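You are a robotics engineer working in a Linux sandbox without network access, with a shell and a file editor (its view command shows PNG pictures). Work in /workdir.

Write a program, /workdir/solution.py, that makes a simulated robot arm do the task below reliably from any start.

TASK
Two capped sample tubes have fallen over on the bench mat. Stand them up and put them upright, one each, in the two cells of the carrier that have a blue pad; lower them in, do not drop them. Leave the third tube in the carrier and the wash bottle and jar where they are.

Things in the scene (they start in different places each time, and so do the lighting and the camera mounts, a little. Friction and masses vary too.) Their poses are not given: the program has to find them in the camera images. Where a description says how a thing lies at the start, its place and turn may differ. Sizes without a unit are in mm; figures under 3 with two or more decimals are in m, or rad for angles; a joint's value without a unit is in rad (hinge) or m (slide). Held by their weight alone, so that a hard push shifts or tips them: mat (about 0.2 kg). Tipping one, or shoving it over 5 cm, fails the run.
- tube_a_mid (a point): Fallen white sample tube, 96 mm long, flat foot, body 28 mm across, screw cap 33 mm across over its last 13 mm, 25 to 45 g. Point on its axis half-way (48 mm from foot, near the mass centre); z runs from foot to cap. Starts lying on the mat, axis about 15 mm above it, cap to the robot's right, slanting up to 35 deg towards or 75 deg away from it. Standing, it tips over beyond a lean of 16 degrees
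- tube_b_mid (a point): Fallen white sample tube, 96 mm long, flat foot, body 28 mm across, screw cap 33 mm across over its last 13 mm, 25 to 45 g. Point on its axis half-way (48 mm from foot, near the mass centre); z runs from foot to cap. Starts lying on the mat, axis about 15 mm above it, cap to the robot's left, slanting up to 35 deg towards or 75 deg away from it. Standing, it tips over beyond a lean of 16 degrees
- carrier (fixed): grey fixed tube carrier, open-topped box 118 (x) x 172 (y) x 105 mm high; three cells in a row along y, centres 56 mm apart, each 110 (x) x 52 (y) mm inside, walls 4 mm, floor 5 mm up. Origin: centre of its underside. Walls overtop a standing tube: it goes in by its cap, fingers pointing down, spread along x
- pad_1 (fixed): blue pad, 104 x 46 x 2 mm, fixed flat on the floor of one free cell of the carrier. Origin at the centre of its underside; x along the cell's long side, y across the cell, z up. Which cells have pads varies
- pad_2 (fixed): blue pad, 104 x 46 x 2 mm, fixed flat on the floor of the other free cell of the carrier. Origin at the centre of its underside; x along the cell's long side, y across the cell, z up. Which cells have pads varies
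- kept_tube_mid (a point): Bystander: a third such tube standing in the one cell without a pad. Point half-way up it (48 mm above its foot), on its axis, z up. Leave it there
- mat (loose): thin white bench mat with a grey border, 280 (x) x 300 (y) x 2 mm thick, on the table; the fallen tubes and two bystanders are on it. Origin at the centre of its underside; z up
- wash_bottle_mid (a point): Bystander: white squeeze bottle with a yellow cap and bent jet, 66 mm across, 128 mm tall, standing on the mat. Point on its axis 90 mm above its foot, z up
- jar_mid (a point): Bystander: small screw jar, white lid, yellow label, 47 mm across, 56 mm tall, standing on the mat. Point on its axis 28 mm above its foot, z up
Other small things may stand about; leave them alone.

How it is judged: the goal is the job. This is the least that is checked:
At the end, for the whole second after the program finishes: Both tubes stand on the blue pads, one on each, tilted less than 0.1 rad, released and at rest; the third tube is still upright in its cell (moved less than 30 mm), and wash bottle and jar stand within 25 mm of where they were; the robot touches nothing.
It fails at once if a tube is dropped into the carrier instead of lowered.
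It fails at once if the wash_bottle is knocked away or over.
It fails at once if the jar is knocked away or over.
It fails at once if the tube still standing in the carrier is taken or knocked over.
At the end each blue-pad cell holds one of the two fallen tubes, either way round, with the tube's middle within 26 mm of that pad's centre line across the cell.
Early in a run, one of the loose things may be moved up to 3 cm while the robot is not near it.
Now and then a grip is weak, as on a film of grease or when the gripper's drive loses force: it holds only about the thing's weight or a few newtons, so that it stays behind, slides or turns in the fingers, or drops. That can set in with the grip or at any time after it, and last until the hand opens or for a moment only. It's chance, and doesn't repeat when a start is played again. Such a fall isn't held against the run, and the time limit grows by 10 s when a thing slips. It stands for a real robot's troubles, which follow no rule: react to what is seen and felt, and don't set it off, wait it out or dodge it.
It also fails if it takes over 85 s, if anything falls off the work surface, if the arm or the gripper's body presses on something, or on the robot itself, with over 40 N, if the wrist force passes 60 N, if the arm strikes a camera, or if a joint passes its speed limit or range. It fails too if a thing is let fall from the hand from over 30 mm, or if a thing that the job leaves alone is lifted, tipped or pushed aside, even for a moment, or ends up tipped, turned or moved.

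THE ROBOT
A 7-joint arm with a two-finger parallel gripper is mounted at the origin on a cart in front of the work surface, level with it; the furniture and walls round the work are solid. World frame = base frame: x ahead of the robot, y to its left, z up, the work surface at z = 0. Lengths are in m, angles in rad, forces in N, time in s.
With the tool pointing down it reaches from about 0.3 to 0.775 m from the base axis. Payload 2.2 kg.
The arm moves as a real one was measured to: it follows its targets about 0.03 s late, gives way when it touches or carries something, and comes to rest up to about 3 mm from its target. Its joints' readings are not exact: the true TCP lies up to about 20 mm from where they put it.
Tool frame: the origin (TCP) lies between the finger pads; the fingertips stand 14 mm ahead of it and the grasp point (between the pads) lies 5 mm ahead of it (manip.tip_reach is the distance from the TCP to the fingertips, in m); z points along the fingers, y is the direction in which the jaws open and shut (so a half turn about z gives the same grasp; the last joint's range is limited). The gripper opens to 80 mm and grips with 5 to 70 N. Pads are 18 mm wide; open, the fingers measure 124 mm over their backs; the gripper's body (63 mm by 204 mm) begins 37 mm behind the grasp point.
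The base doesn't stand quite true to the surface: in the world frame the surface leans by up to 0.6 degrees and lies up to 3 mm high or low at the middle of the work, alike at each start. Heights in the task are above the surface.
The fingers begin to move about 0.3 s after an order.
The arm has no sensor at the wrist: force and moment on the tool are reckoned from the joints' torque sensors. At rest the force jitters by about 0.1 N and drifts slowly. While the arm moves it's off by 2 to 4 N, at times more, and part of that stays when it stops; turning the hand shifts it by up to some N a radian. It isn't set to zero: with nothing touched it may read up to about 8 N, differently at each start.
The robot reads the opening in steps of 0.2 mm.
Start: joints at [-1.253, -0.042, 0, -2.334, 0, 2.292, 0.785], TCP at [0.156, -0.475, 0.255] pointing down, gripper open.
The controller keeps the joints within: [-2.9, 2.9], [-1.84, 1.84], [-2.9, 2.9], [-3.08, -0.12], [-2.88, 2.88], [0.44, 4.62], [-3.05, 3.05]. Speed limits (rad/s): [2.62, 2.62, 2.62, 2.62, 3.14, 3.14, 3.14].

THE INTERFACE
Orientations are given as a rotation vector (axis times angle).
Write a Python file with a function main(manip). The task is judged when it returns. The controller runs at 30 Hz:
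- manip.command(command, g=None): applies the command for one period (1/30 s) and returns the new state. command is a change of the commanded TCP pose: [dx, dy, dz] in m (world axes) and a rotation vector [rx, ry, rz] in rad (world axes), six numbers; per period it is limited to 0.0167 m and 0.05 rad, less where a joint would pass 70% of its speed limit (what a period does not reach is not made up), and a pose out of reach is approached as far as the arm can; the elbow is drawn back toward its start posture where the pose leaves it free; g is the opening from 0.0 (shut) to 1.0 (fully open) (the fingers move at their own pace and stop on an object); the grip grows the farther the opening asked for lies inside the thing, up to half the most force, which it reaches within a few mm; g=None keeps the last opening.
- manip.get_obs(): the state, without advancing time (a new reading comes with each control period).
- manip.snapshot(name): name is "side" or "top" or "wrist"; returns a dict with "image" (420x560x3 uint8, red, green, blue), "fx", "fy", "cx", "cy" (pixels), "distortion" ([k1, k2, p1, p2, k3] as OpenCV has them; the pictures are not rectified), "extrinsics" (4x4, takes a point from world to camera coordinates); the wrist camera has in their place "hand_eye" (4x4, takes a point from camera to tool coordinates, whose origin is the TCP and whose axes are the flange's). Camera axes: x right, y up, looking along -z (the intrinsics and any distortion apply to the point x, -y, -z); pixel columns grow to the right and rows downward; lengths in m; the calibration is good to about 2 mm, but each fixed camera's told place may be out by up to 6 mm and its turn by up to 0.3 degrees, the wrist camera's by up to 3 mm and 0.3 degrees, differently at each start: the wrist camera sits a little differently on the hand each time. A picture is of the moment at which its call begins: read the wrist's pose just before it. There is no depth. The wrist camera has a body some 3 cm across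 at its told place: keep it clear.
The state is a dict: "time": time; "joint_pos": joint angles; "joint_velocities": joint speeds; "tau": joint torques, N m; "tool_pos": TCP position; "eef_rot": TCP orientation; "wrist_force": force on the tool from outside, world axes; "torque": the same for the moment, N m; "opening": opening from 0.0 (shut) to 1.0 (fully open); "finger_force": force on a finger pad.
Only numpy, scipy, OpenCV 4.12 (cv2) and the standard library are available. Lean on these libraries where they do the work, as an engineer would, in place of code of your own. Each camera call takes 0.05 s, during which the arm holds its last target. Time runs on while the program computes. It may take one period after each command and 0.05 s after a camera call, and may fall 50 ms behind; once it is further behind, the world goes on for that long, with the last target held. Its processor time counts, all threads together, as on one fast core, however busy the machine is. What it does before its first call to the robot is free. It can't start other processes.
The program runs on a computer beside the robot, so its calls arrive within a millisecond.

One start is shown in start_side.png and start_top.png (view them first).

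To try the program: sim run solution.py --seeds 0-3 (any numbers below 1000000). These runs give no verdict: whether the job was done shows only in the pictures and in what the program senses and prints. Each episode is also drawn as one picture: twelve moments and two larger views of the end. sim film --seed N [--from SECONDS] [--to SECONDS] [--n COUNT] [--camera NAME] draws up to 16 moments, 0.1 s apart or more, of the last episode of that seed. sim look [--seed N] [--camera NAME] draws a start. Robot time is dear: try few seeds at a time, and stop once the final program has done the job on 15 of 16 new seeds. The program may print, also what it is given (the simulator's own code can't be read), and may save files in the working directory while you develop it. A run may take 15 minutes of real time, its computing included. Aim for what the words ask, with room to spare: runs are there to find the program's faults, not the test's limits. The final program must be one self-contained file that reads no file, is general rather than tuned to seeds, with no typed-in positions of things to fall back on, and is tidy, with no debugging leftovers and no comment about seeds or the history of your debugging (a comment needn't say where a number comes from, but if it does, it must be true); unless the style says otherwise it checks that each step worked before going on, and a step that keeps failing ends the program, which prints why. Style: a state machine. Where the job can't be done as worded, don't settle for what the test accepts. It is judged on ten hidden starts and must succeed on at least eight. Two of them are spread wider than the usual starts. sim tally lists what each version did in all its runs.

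```bash
cd /workdir; ls -la; sim --help; nproc; python3 -c "import cv2,scipy;print(cv2.__version__,scipy.__version__)"
```

View /workdir/start_side.png

View /workdir/start_top.png

```text
total 684
drwxr-xr-x  3 agent agent   4096 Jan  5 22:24 .
drwxr-xr-x 23 root  root    4096 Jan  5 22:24 ..
drwxr-xr-x  2 agent agent   4096 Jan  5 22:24 pics
-rw-r--r--  1 agent agent 362329 Jan  1  1970 start_side.png
-rw-r--r--  1 agent agent 319913 Jan  1  1970 start_top.png
usage: sim [-h] {run,look,film,tally} ...

positional arguments:
  {run,look,film,tally}

options:
  -h, --help            show this help message and exit
4
4.12.0 1.16.1
```

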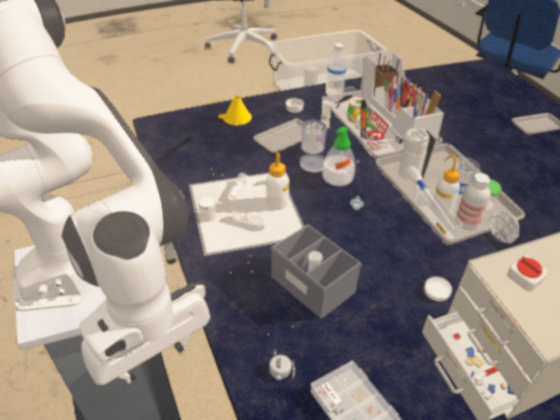

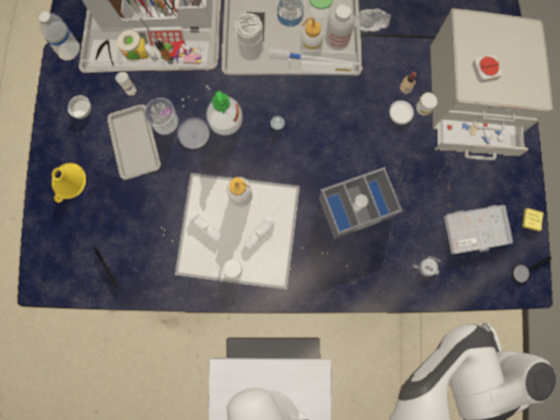

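```bash
cd /workdir; for c in run look film tally; do sim $c --help; done; for s in 1 2 3 4 5 6; do sim look --seed $s --camera top; done; ls pics; python3 -c "import matplotlib; print('mpl')"; pip list 2>/dev/null
```

```text
usage: sim run [-h] [--seeds SEEDS] [--film] program

positional arguments:
  program

options:
  -h, --help     show this help message and exit
  --seeds SEEDS
  --film
usage: sim look [-h] [--seed SEED] [--camera CAMERA]

options:
  -h, --help       show this help message and exit
  --seed SEED
  --camera CAMERA
usage: sim film [-h] [--seed SEED] [--from START] [--to STOP] [--n N]
                [--camera CAMERA]

options:
  -h, --help       show this help message and exit
  --seed SEED
  --from START
  --to STOP
  --n N
  --camera CAMERA
usage: sim tally [-h] [program]

positional arguments:
  program

options:
  -h, --help  show this help message and exit
picture: /workdir/pics/look_1.png
picture: /workdir/pics/look_2.png
picture: /workdir/pics/look_3.png
picture: /workdir/pics/look_4.png
picture: /workdir/pics/look_5.png
picture: /workdir/pics/look_6.png
look_1.png
look_2.png
look_3.png
look_4.png
look_5.png
look_6.png
Traceback (most recent call last):
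  File "<string>", line 1, in <module>
    import matplotlib; print('mpl')
    ^^^^^^^^^^^^^^^^^
ModuleNotFoundError: No module named 'matplotlib'
```

```bash
cd /workdir; for s in 7 8 9 10 11 12; do sim look --seed $s --camera top; done; python3 -c "
import cv2,numpy as np
ims=[cv2.imread(f'pics/look_{i}.png') for i in range(1,13)]
print(ims[0].shape)
ims=[cv2.resize(i,(560,420)) for i in ims]
cv2.imwrite('pics/m.png',np.vstack([np.hstack(ims[i:i+3]) for i in range(0,12,3)]))"
```

View /workdir/pics/m.png

```text
picture: /workdir/pics/look_7.png
picture: /workdir/pics/look_8.png
picture: /workdir/pics/look_9.png
picture: /workdir/pics/look_10.png
picture: /workdir/pics/look_11.png
picture: /workdir/pics/look_12.png
(420, 560, 3)
```

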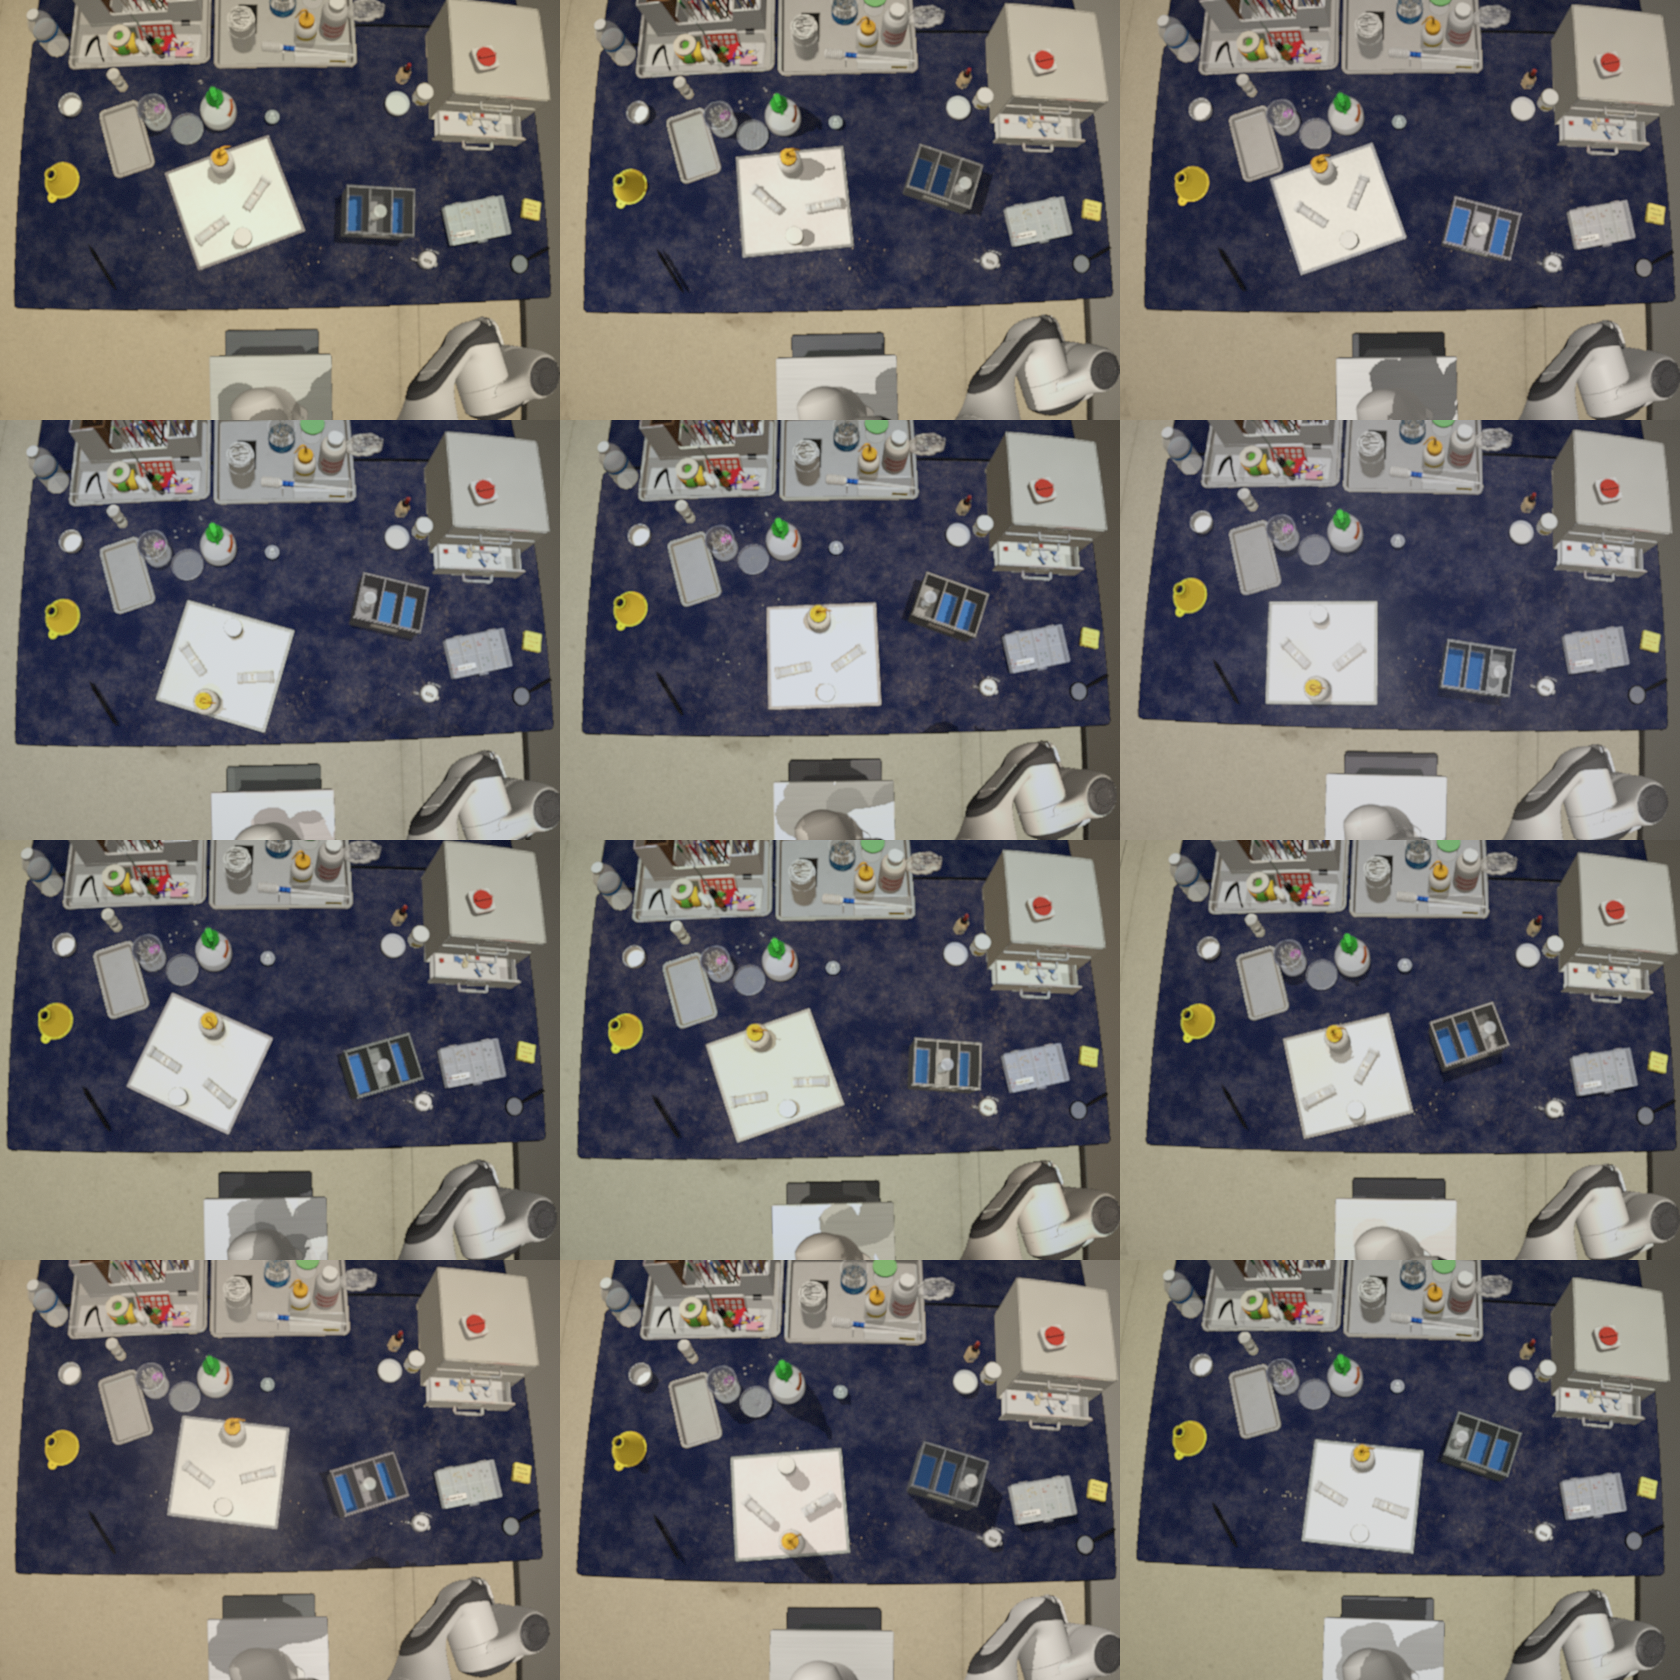

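```bash
cd /workdir; mkdir -p dev data; cat > dev/probe0.py <<'E'
import numpy as np, pickle, cv2, time
from scipy.spatial.transform import Rotation as R
def main(m):
    np.set_printoptions(precision=4,suppress=True)
    print([a for a in dir(m) if not a.startswith('_')], m.tip_reach)
    o=m.get_obs(); print(o)
    D=[]
    def snap(tag):
        for n in ('top','side','wrist'):
            o=m.get_obs(); s=m.snapshot(n); D.append((tag,n,o,s))
            if tag=='start': print(n,{k:v for k,v in s.items() if k!='image'})
    snap('start')
    p=np.array(o['tool_pos']); r=R.from_rotvec(o['eef_rot'])
    def go(p1,r1,T):
        nonlocal p,r
        n=int(T*30); p0=p.copy(); r0=r; w=(r1*r0.inv()).as_rotvec()
        for i in range(1,n+1):
            s=i/n; s=s*s*(3-2*s)
            pn=p0+(np.array(p1)-p0)*s; rn=R.from_rotvec(w*s)*r0
            o=m.command(np.r_[pn-p,(rn*r.inv()).as_rotvec()]); p,r=pn,rn
        for i in range(15):
            o=m.command(np.zeros(6))
            if i%3==0: print(round(o['time'],2),o['tool_pos']-p,(R.from_rotvec(o['eef_rot'])*r.inv()).as_rotvec(),o['wrist_force'])
        print(o['joint_pos'])
    down=R.from_rotvec([np.pi,0,0])
    go([0.45,-0.25,0.30],down,2.5); snap('car')
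    go([0.45,0.08,0.30],down,2); snap('mat')
    go([0.45,0.08,0.20],down,1); snap('mat2')
    pickle.dump(D,open('data/p0.pkl','wb'))
E
sim run dev/probe0.py --seeds 2
```

```text
seed 2: ran (8.9 s)
  peaks (forces smoothed over 0.04 s; joint_speed as a share of its limit): {'wrist_N': 1.11, 'joint_speed': 0.15}
  printed:
    ['MotionError', 'command', 'get_obs', 'snapshot', 'tip_reach'] 0.0136
    {'time': 0.0, 'joint_pos': array([-1.2531, -0.0419,  0.0001, -2.3359,  0.    ,  2.2922,  0.7854]), 'joint_velocities': array([ 0.002 ,  0.0012,  0.0017, -0.0027,  0.0015,  0.0013,  0.0002]), 'tau': array([ -0.1653, -29.1484,  -0.1741,  22.75  ,   0.287 ,   2.8005,
             0.1134]), 'tool_pos': array([ 0.156 , -0.4743,  0.2541]), 'eef_rot': array([-2.544 ,  1.8413,  0.0023]), 'wrist_force': array([-0.1511, -0.4419, -3.5052]), 'torque': array([ 0.0758, -0.2652,  0.0289]), 'finger_force': 0.0, 'opening': 0.9990931677018633}
    top {'fx': 522.6852000778258, 'fy': 522.6852000778258, 'cx': 278.4845740541924, 'cy': 211.13355147116235, 'distortion': array([-0.2007,  0.    ,  0.    ,  0.    ,  0.    ]), 'extrinsics': array([[-0.029 , -0.9995, -0.0079, -0.001 ],
           [ 0.9841, -0.0299,  0.175 , -0.536 ],
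           [-0.1751, -0.0027,  0.9845, -1.3295],
           [ 0.    ,  0.    ,  0.    ,  1.    ]])}
    side {'fx': 514.4666186019571, 'fy': 514.4666186019571, 'cx': 281.15116199911, 'cy': 206.76860996861583, 'distortion': array([-0.1881,  0.    ,  0.    ,  0.    ,  0.    ]), 'extrinsics': array([[ 0.9177, -0.3972, -0.0052, -0.5022],
           [ 0.2552,  0.5795,  0.774 , -0.214 ],
           [-0.3044, -0.7116,  0.6332, -1.2302],
           [ 0.    ,  0.    ,  0.    ,  1.    ]])}
    wrist {'fx': 443.7919643773892, 'fy': 443.7919643773892, 'cx': 273.7082044678933, 'cy': 206.5398631386075, 'distortion': array([-0.1486,  0.    ,  0.    ,  0.    ,  0.    ]), 'hand_eye': array([[ 0.0009,  0.9432,  0.3322,  0.0724],
           [ 1.    , -0.0009, -0.0003,  0.0071],
           [ 0.0001,  0.3322, -0.9432, -0.078 ],
           [ 0.    ,  0.    ,  0.    ,  1.    ]])}
    2.68 [ 0.0004  0.0005 -0.    ] [-0.0002 -0.0039 -0.0022] [-0.7464  0.8577 -4.0498]
    2.78 [-0.0002 -0.0004  0.    ] [-0.     -0.0038 -0.0031] [-0.352   0.7889 -4.0629]
    2.88 [-0.0003 -0.0007  0.0001] [ 0.0001 -0.004  -0.0028] [-0.3867  0.9886 -4.0393]
    2.98 [-0.0001 -0.0002  0.0001] [ 0.0002 -0.004  -0.0015] [-0.275   0.9398 -4.2713]
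    3.08 [-0.0001 -0.0002  0.0001] [ 0.0003 -0.0041 -0.0013] [-0.165   0.8079 -4.1386]
    [-0.7013 -0.0644  0.1904 -2.2324  0.0177  2.1725  0.2656]
    5.33 [-0.0009  0.0003  0.0001] [ 0.0012 -0.0007  0.    ] [-0.4385  0.6009 -3.3594]
    5.43 [-0.0007 -0.001   0.0004] [ 0.0015 -0.001  -0.0007] [-0.7683  0.7062 -2.9534]
    5.53 [-0.0007 -0.0015  0.0002] [ 0.002  -0.0003 -0.0006] [-0.8064  0.769  -3.0953]
    5.63 [-0.0008 -0.0009  0.0002] [ 0.0017 -0.0001 -0.0003] [-0.8749  0.8769 -3.0181]
    5.73 [-0.0008 -0.0008  0.0004] [ 0.0016 -0.0004 -0.0004] [-0.7456  0.8185 -2.8921]
    [-0.1373 -0.2466  0.3018 -2.4188  0.0907  2.1815  0.8897]
    6.98 [-0.0002 -0.001  -0.0009] [ 0.0022  0.0009 -0.0005] [-0.0065  1.227  -3.4831]
    7.08 [ 0.     -0.0009 -0.0005] [ 0.0025  0.     -0.0004] [-0.2481  1.1294 -2.7914]
    7.18 [ 0.0001 -0.0008 -0.0005] [ 0.0026 -0.0001 -0.0004] [-0.3848  1.0837 -2.7548]
    7.28 [ 0.0001 -0.0008 -0.0004] [ 0.0025 -0.0002 -0.0005] [-0.5266  1.0392 -2.9377]
    7.38 [ 0.0001 -0.0009 -0.0004] [ 0.0025 -0.0003 -0.0005] [-0.3223  1.1097 -2.9768]
    [-0.0119 -0.0581  0.1867 -2.523   0.0211  2.4666  0.9438]
seed 2 drawn, picture: /workdir/pics/film_1_2.png
1 run
```

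```bash
cd /workdir; python3 -c "
import cv2,numpy as np,pickle
D=pickle.load(open('data/p0.pkl','rb'))
ims=[d[3]['image'][...,::-1] for d in D]
cv2.imwrite('pics/m.png',np.vstack([np.hstack(ims[i:i+3]) for i in range(0,12,3)]))
cv2.imwrite('pics/m2.png',np.hstack([cv2.resize(ims[0][130:270,160:310],(900,840),interpolation=cv2.INTER_CUBIC),cv2.resize(ims[11],None,fx=2,fy=2,interpolation=cv2.INTER_CUBIC)]))"
```

View /workdir/pics/m.png

View /workdir/pics/m2.png

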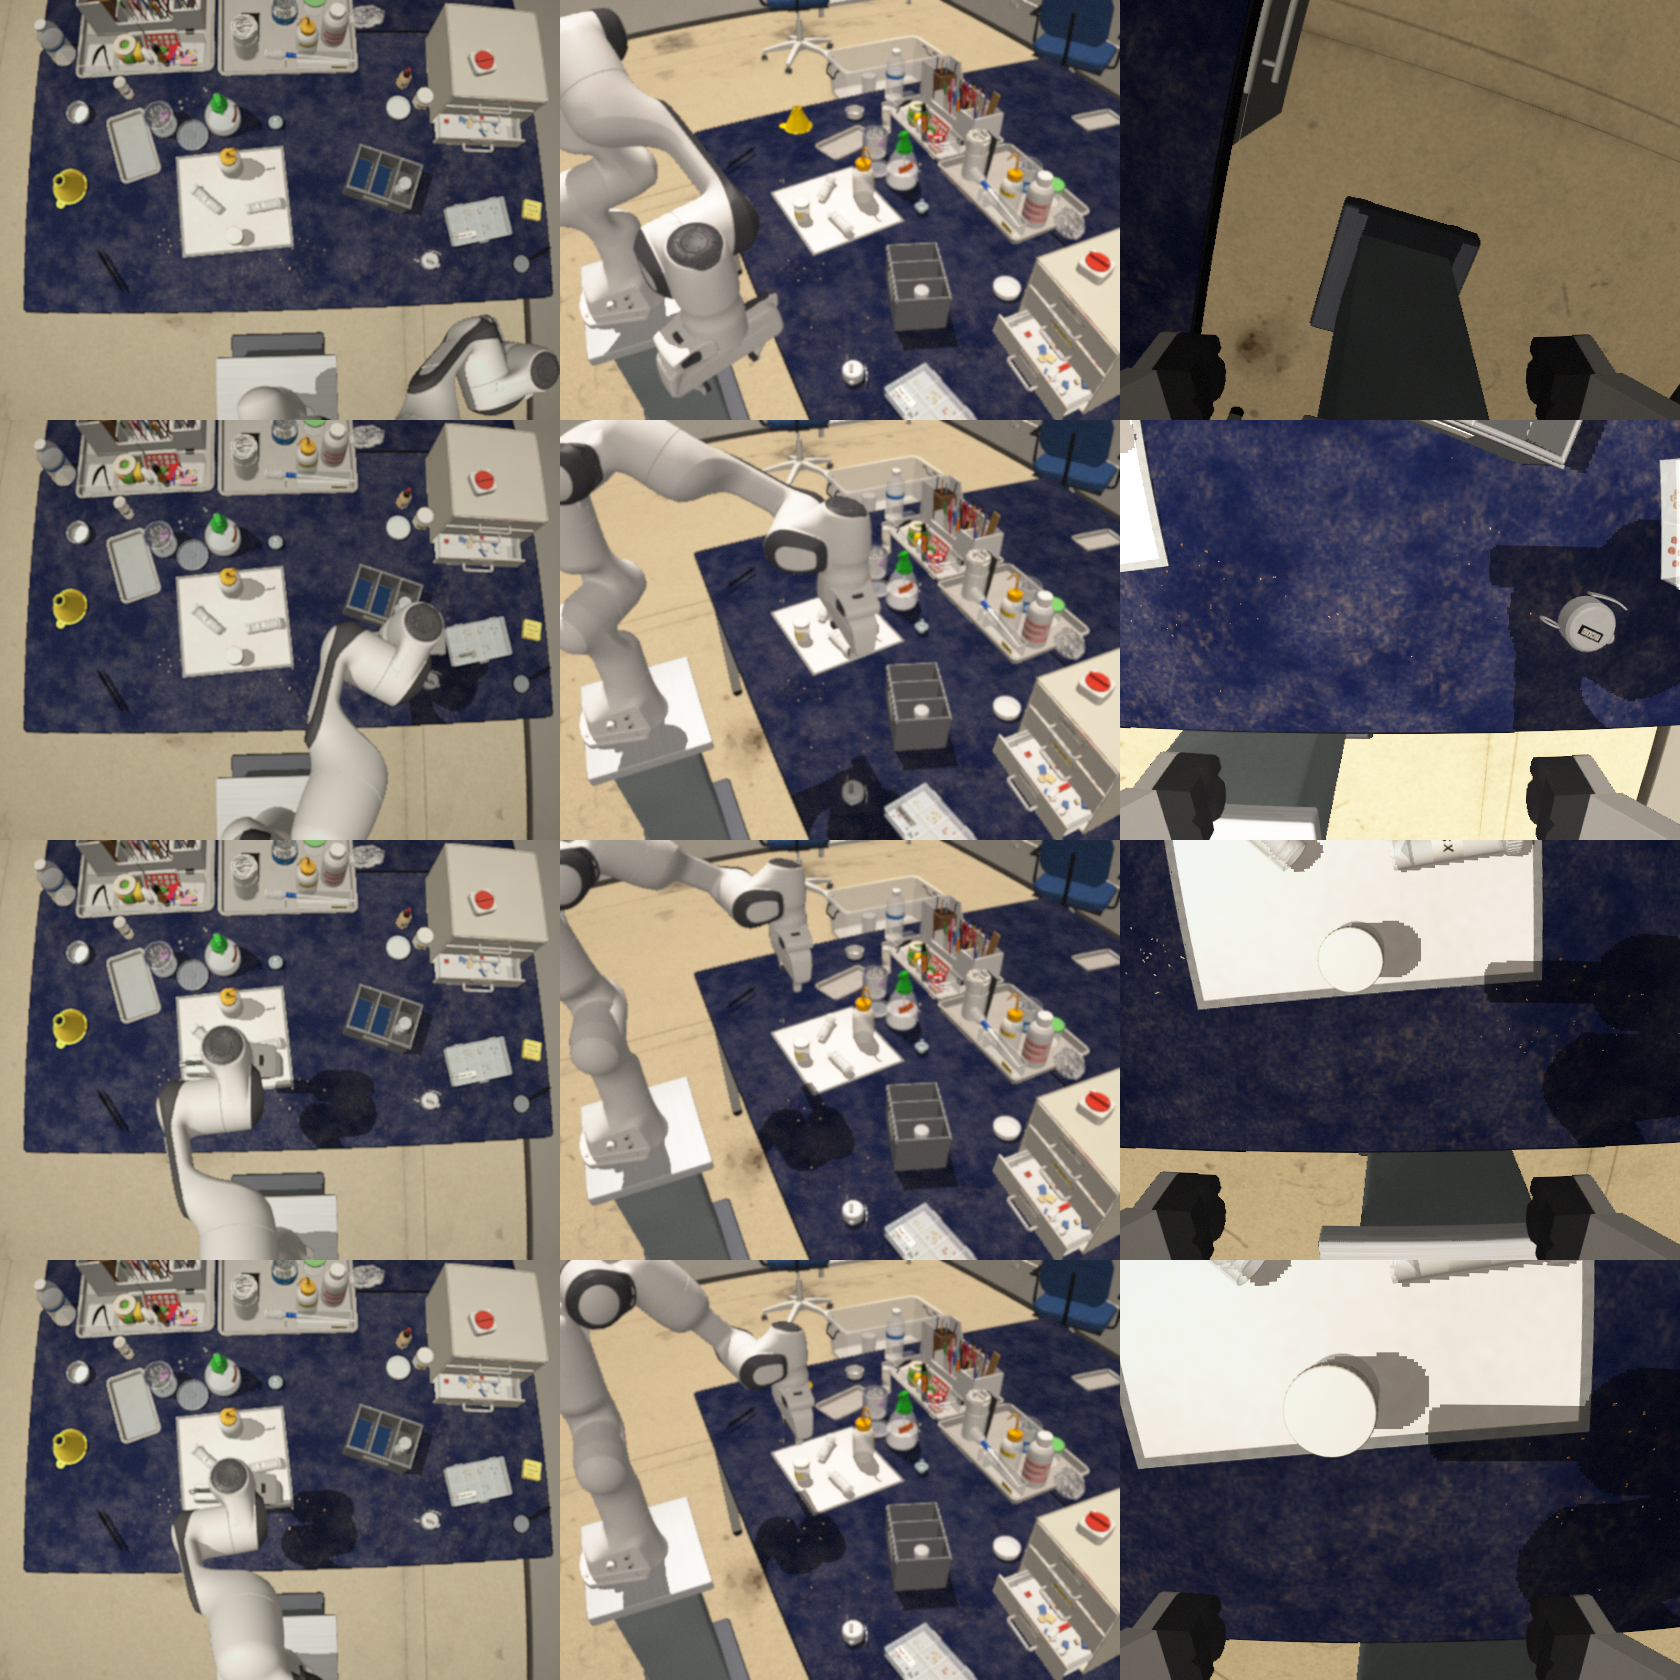

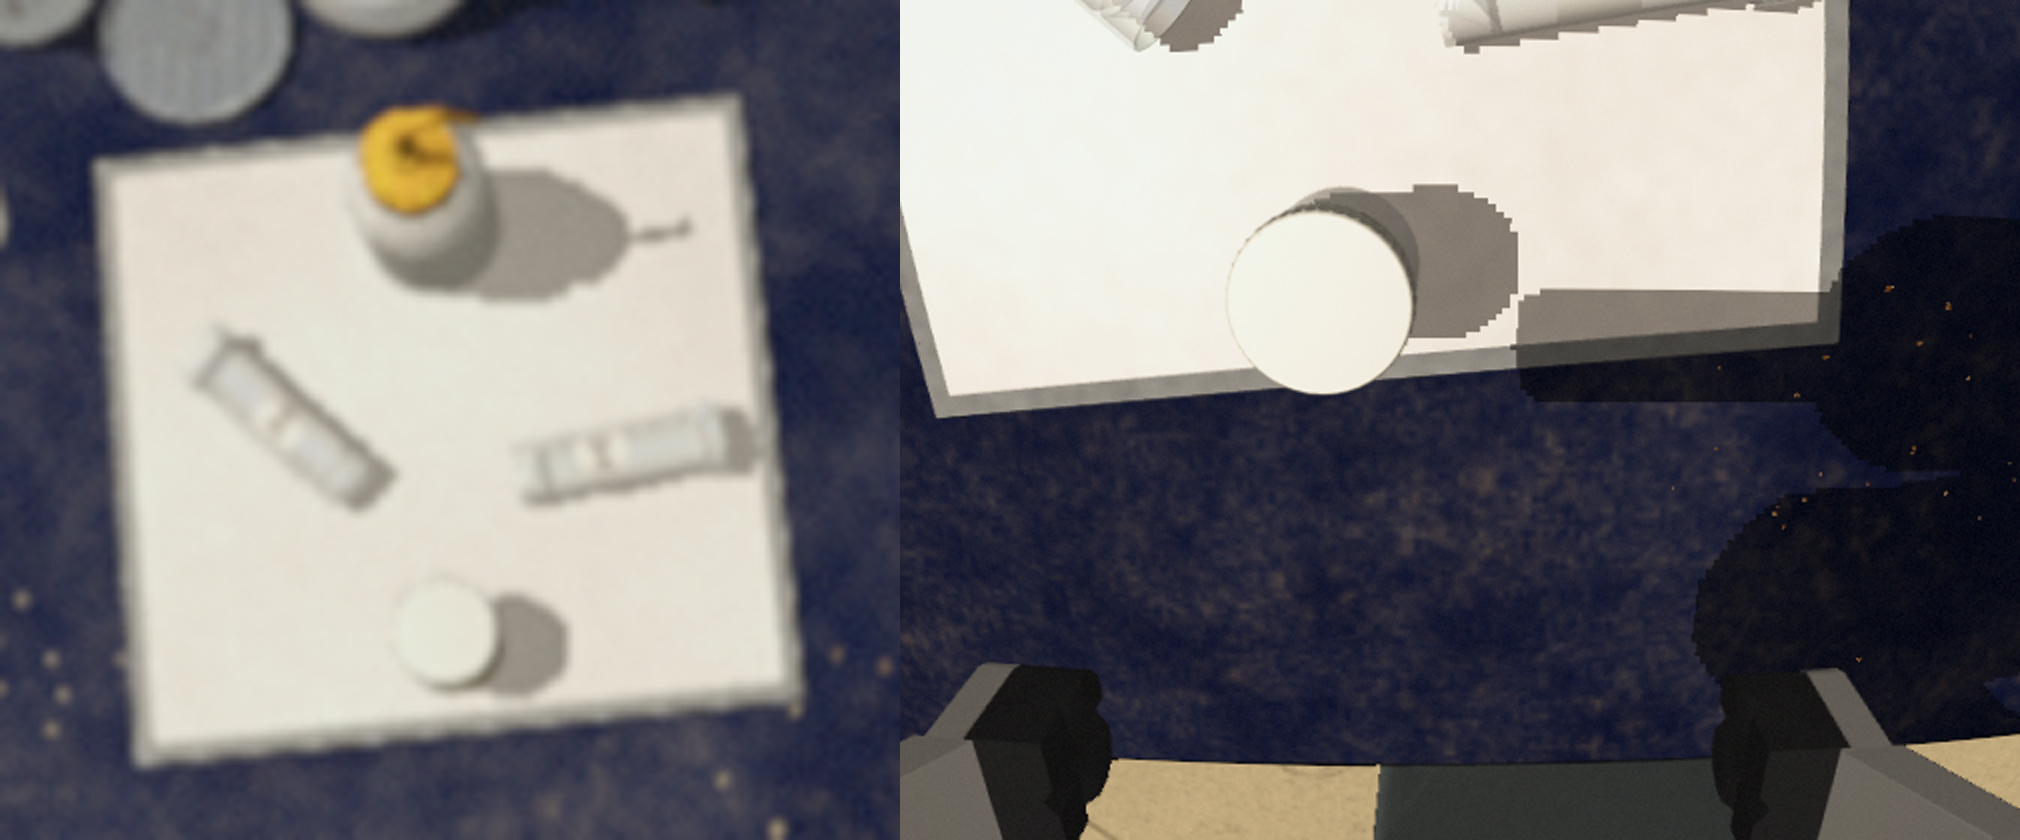

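```bash
cd /workdir; for s in 0 $(seq 13 39); do sim look --seed $s --camera top >/dev/null; done; mkdir -p data/top; cp pics/look_*.png data/top/
cat > dev/fk.py <<'E'
import numpy as np,pickle
from scipy.spatial.transform import Rotation as R
np.set_printoptions(precision=4,suppress=True)
DH=[(0,.333,0),(0,0,-np.pi/2),(0,.316,np.pi/2),(.0825,0,np.pi/2),(-.0825,.384,-np.pi/2),(0,0,np.pi/2),(.088,0,np.pi/2)]
def fk(q):
    T=np.eye(4)
    for (a,d,al),t in zip(DH,q):
        c,s,ca,sa=np.cos(t),np.sin(t),np.cos(al),np.sin(al)
        T=T@np.array([[c,-s,0,a],[s*ca,c*ca,-sa,-sa*d],[s*sa,c*sa,ca,ca*d],[0,0,0,1]])
    return T
for t,n,o,s in pickle.load(open('data/p0.pkl','rb'))[::3]:
    T=np.eye(4);T[:3,:3]=R.from_rotvec(o['eef_rot']).as_matrix();T[:3,3]=o['tool_pos']
    print(np.linalg.inv(fk(o['joint_pos']))@T)
E
python3 dev/fk.py; python3 -c "
import cv2,numpy as np
ims=[cv2.imread(f'data/top/look_{i}.png')[90:330,110:470] for i in range(13,38)]
cv2.imwrite('pics/m.png',np.vstack([np.hstack(ims[i:i+5]) for i in range(0,25,5)]))"
```

View /workdir/pics/m.png

```text
[[ 0.7071  0.7071 -0.     -0.    ]
 [-0.7071  0.7071 -0.     -0.    ]
 [ 0.      0.      1.      0.2056]
 [ 0.      0.      0.      1.    ]]
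[[ 0.7071  0.7071 -0.     -0.    ]
 [-0.7071  0.7071 -0.     -0.    ]
 [-0.      0.      1.      0.2056]
 [ 0.      0.      0.      1.    ]]
[[ 0.7071  0.7071 -0.     -0.    ]
 [-0.7071  0.7071 -0.     -0.    ]
 [ 0.      0.      1.      0.2056]
 [ 0.      0.      0.      1.    ]]
[[ 0.7071  0.7071 -0.     -0.    ]
 [-0.7071  0.7071 -0.     -0.    ]
 [ 0.      0.      1.      0.2056]
 [ 0.      0.      0.      1.    ]]
```

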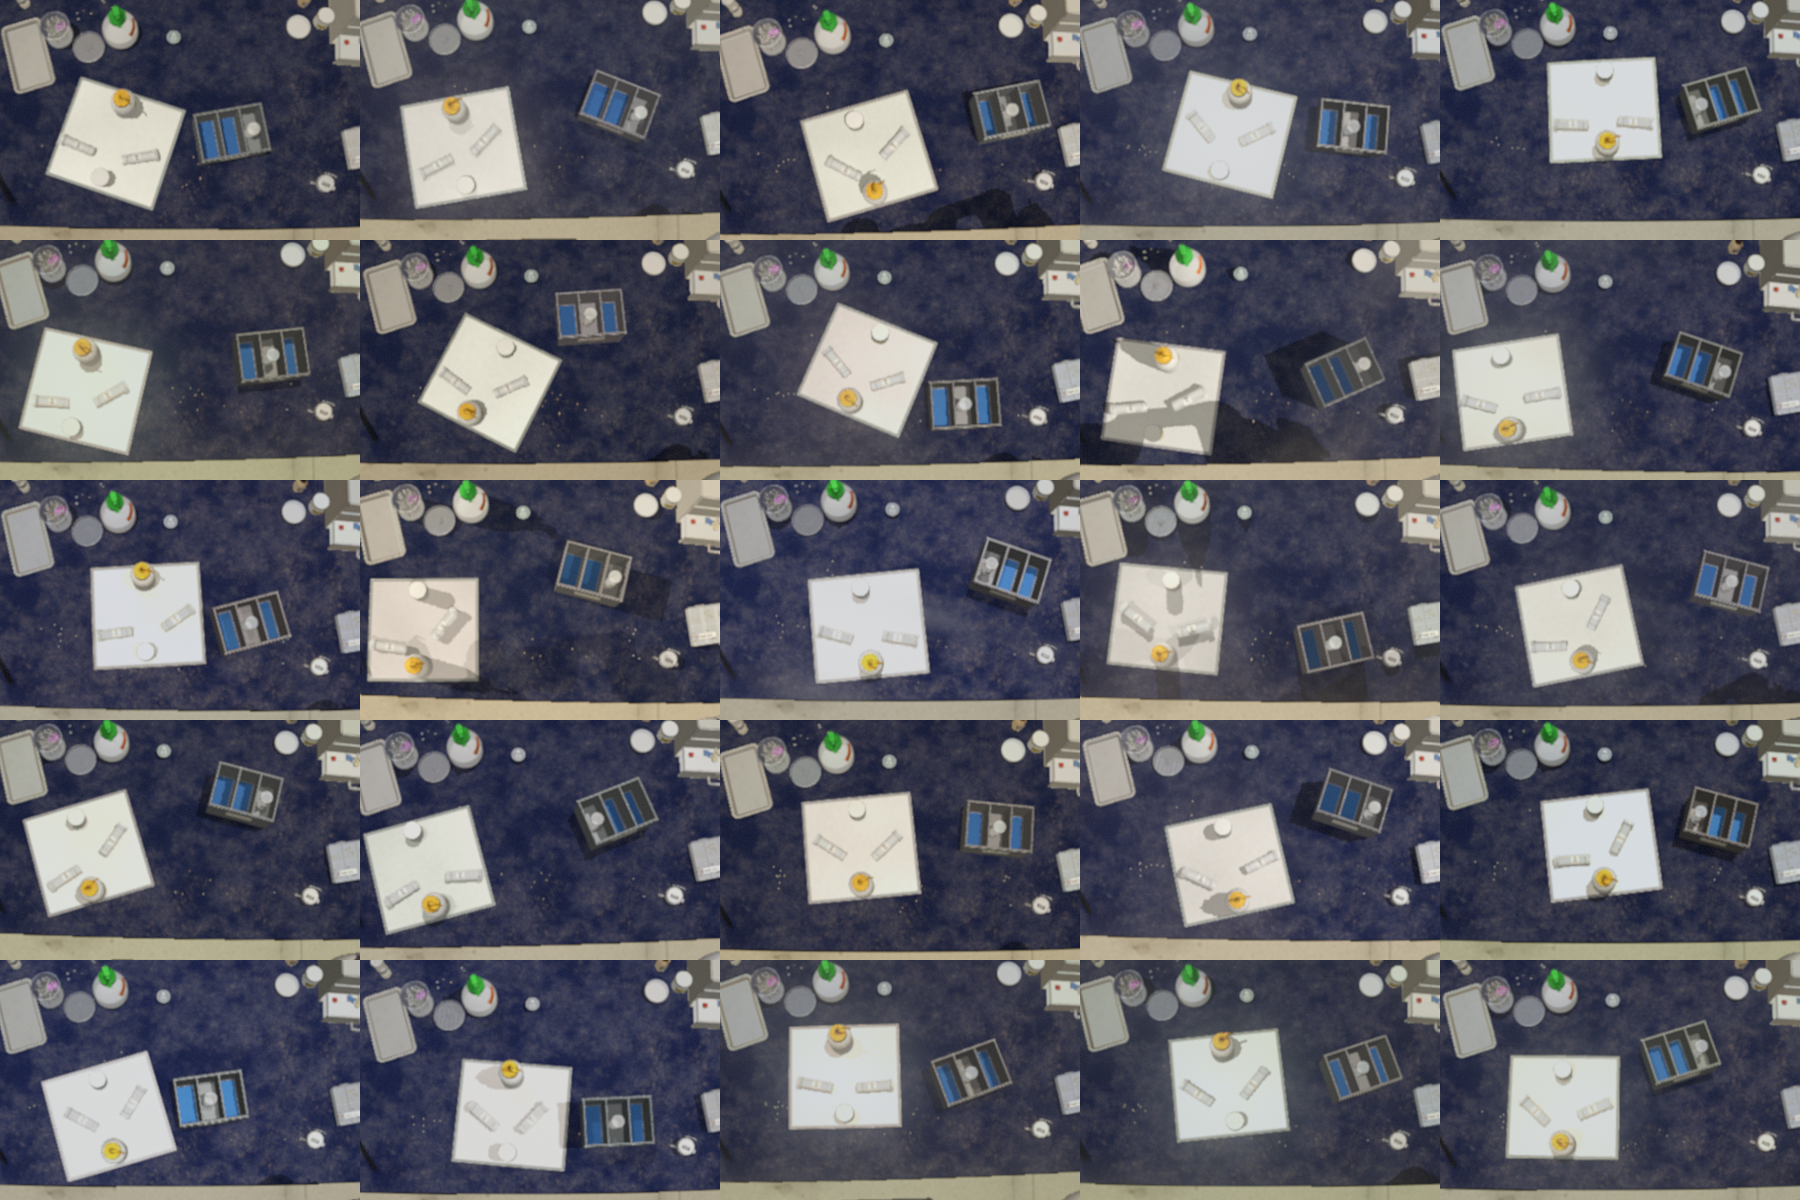

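```bash
cd /workdir; cat > dev/lib.py <<'E'
import cv2, numpy as np
from scipy.spatial.transform import Rotation as Rot
cv2.setNumThreads(1)
UP=np.array([0,0,1.])
def pose(R=np.eye(3),p=(0,0,0)):
    T=np.eye(4);T[:3,:3]=R;T[:3,3]=p;return T
def tool_pose(o): return pose(Rot.from_rotvec(o['eef_rot']).as_matrix(),o['tool_pos'])
def heading(a):
    a=np.asarray(a,float); return np.stack([np.cos(a),np.sin(a),0*a],-1)
class View:
    def __init__(s,shot,tool=None):
        s.image=shot['image']; s.tool=tool
        s.f=np.array([shot['fx'],shot['fy']]); s.c=np.array([shot['cx'],shot['cy']]); s.k=shot['distortion']
        T=tool@shot['hand_eye'] if 'hand_eye' in shot else np.linalg.inv(shot['extrinsics'])
        s.R=T[:3,:3]*[1,-1,-1]; s.eye=T[:3,3]
        s.grey=np.log(cv2.cvtColor(s.image,cv2.COLOR_RGB2GRAY).astype(np.float32)+20)
    def project(s,P):
        c=(P-s.eye)@s.R
        u=c[...,:2]/np.maximum(c[...,2:],1e-3)
        r2=np.minimum((u*u).sum(-1,keepdims=True),1.2)
        return u*(1+s.k[0]*r2+s.k[1]*r2*r2)*s.f+s.c
    def sample(s,img,P):
        uv=s.project(P).astype(np.float32)
        return cv2.remap(img,uv,None,cv2.INTER_LINEAR,borderMode=cv2.BORDER_REPLICATE)
def grid(c,yaw,half,step):
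    t=np.arange(-round(half/step),round(half/step)+1)*step
    return np.asarray(c)+t[:,None,None]*heading(yaw)+t[None,:,None]*heading(yaw+np.pi/2)
def sweep(view,img,c,half,step,yaws,fn):
    """scores[yaw,i,j] on the unrotated grid"""
    G=grid(c,0,half,step); flat=view.sample(img,G); n=len(G); out=[]
    for y in yaws:
        M=cv2.getRotationMatrix2D(((n-1)/2,)*2,-np.degrees(y),1)
        sc=fn(cv2.warpAffine(flat,M,(n,n),borderMode=cv2.BORDER_REPLICATE))
        out.append(cv2.warpAffine(sc,M,(n,n),flags=cv2.INTER_LINEAR|cv2.WARP_INVERSE_MAP))
    return np.array(out),G
def peak(S,G,yaws):
    k,i,j=np.unravel_index(S.argmax(),S.shape); return G[i,j],yaws[k],S[k,i,j]
def sh(a,i,j): return np.roll(a,(-i,-j),(0,1))
def box(a,r,c): return cv2.blur(a,(c,r))
def find_mat(v):
    br=np.clip((v.image.min(2).astype(np.float32)-70)/60,0,1)
    def fn(a):
        i=box(a,57,61); o=box(a,63,67)
        return i-(o*63*67-i*57*61)/(63*67-57*61)
    yaws=np.radians(np.arange(-44,46,2.))
    return peak(*sweep(v,br,[.55,0,.002],.55,.005,yaws,fn),yaws)
def find_carrier(v):
    im=v.image.astype(np.float32)
    blue=((im[...,1]>1.35*im[...,0]+5)&(im[...,2]>1.3*im[...,1])).astype(np.float32)
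    G=grid([.5,0,.105],0,.5,.004); b=cv2.erode(v.sample(blue,G),np.ones((3,3)))*(np.hypot(G[...,0],G[...,1])<.8)
    c=G.reshape(-1,3)[cv2.GaussianBlur(b,(0,0),15).argmax()]
    def fn(a):
        ru=np.clip(a-np.maximum(sh(a,0,3),sh(a,0,-3)),-.1,.2); rv=np.clip(a-np.maximum(sh(a,3,0),sh(a,-3,0)),-.1,.2)
        ru=box(ru,57,1); rv=box(rv,2,85)
        return (sum(sh(ru,0,j) for j in (-42,-14,14,42))+sh(rv,29,0)+sh(rv,-28,0))/6
    yaws=np.radians(np.arange(-90,90,2.))
    p,y,s=peak(*sweep(v,v.grey,c,.2,.002,yaws,fn),yaws)
    bl=[v.sample(blue,grid(p+k*.056*heading(y+np.pi/2),y,.024,.002)).mean() for k in (-1,0,1)]
    return p,y,s,bl
def find_tubes(v,mat):
    def fn(a):
        a=box(a,13,1); c=box(a,1,3)
        c=np.maximum(np.maximum(sh(c,0,2),sh(c,0,-2)),c)
        l=np.minimum(sh(a,0,6),sh(a,0,7)); r=np.minimum(sh(a,0,-6),sh(a,0,-7))
        q=np.clip(c-l,-.05,.1);w=np.clip(c-r,-.05,.1)
        m=np.minimum(q,w)+.25*(q+w)
        return (sh(m,17,0)+sh(m,6,0)+sh(m,-6,0)+sh(m,-17,0))/4
    yaws=np.radians(np.arange(0,180,4.))
    S,G=sweep(v,v.grey,[*mat[0][:2],.02],.22,.002,yaws,fn)
    d=G-mat[0]; S*= (abs(d@heading(mat[1]))<.125)&(abs(d@heading(mat[1]+np.pi/2))<.135)
    out=[]
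    for i in range(3):
        out.append(peak(S,G,yaws)); S*=np.linalg.norm(G-out[-1][0],axis=-1)>.06
    return out
E
cat > dev/t1.py <<'E'
import sys;sys.path.insert(0,'dev')
from lib import *
import pickle,time
s=pickle.load(open('data/p0.pkl','rb'))[0][3]
ims=[]
def poly(im,v,c,y,a,b,col):
    P=np.array([c+i*a*heading(y)+j*b*heading(y+np.pi/2) for i,j in((1,1),(1,-1),(-1,-1),(-1,1))])
    cv2.polylines(im,[(v.project(P)*16).astype(np.int32)],True,col,1,cv2.LINE_AA,4)
for i in range(40):
    im=cv2.imread(f'data/top/look_{i}.png'); s['image']=im[...,::-1].copy(); v=View(s)
    t=time.time();m=find_mat(v);c=find_carrier(v);T=find_tubes(v,m)
    print(i,round(time.time()-t,2),m[0][:2].round(2),round(m[2],2),c[0][:2].round(2),round(c[2],3),np.round(c[3],2),[round(float(t[2]),3) for t in T])
    poly(im,v,m[0],m[1],.14,.15,(0,0,255));poly(im,v,c[0],c[1],.059,.086,(0,255,0))
    for t in T[:2]: poly(im,v,t[0],t[1],.048,.016,(255,0,255))
    ims.append(im[125:320,125:440])
cv2.imwrite('pics/m.png',np.vstack([np.hstack(ims[i:i+5]) for i in range(0,40,5)]))
E
python3 dev/t1.py
```

View /workdir/pics/m.png

```text
[ WARN:0@0.231] global loadsave.cpp:275 findDecoder imread_('data/top/look_0.png'): can't open/read file: check file path/integrity
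Traceback (most recent call last):
  File "/workdir/dev/t1.py", line 10, in <module>
    im=cv2.imread(f'data/top/look_{i}.png'); s['image']=im[...,::-1].copy(); v=View(s)
                                                        ~~^^^^^^^^^^
TypeError: 'NoneType' object is not subscriptable
```

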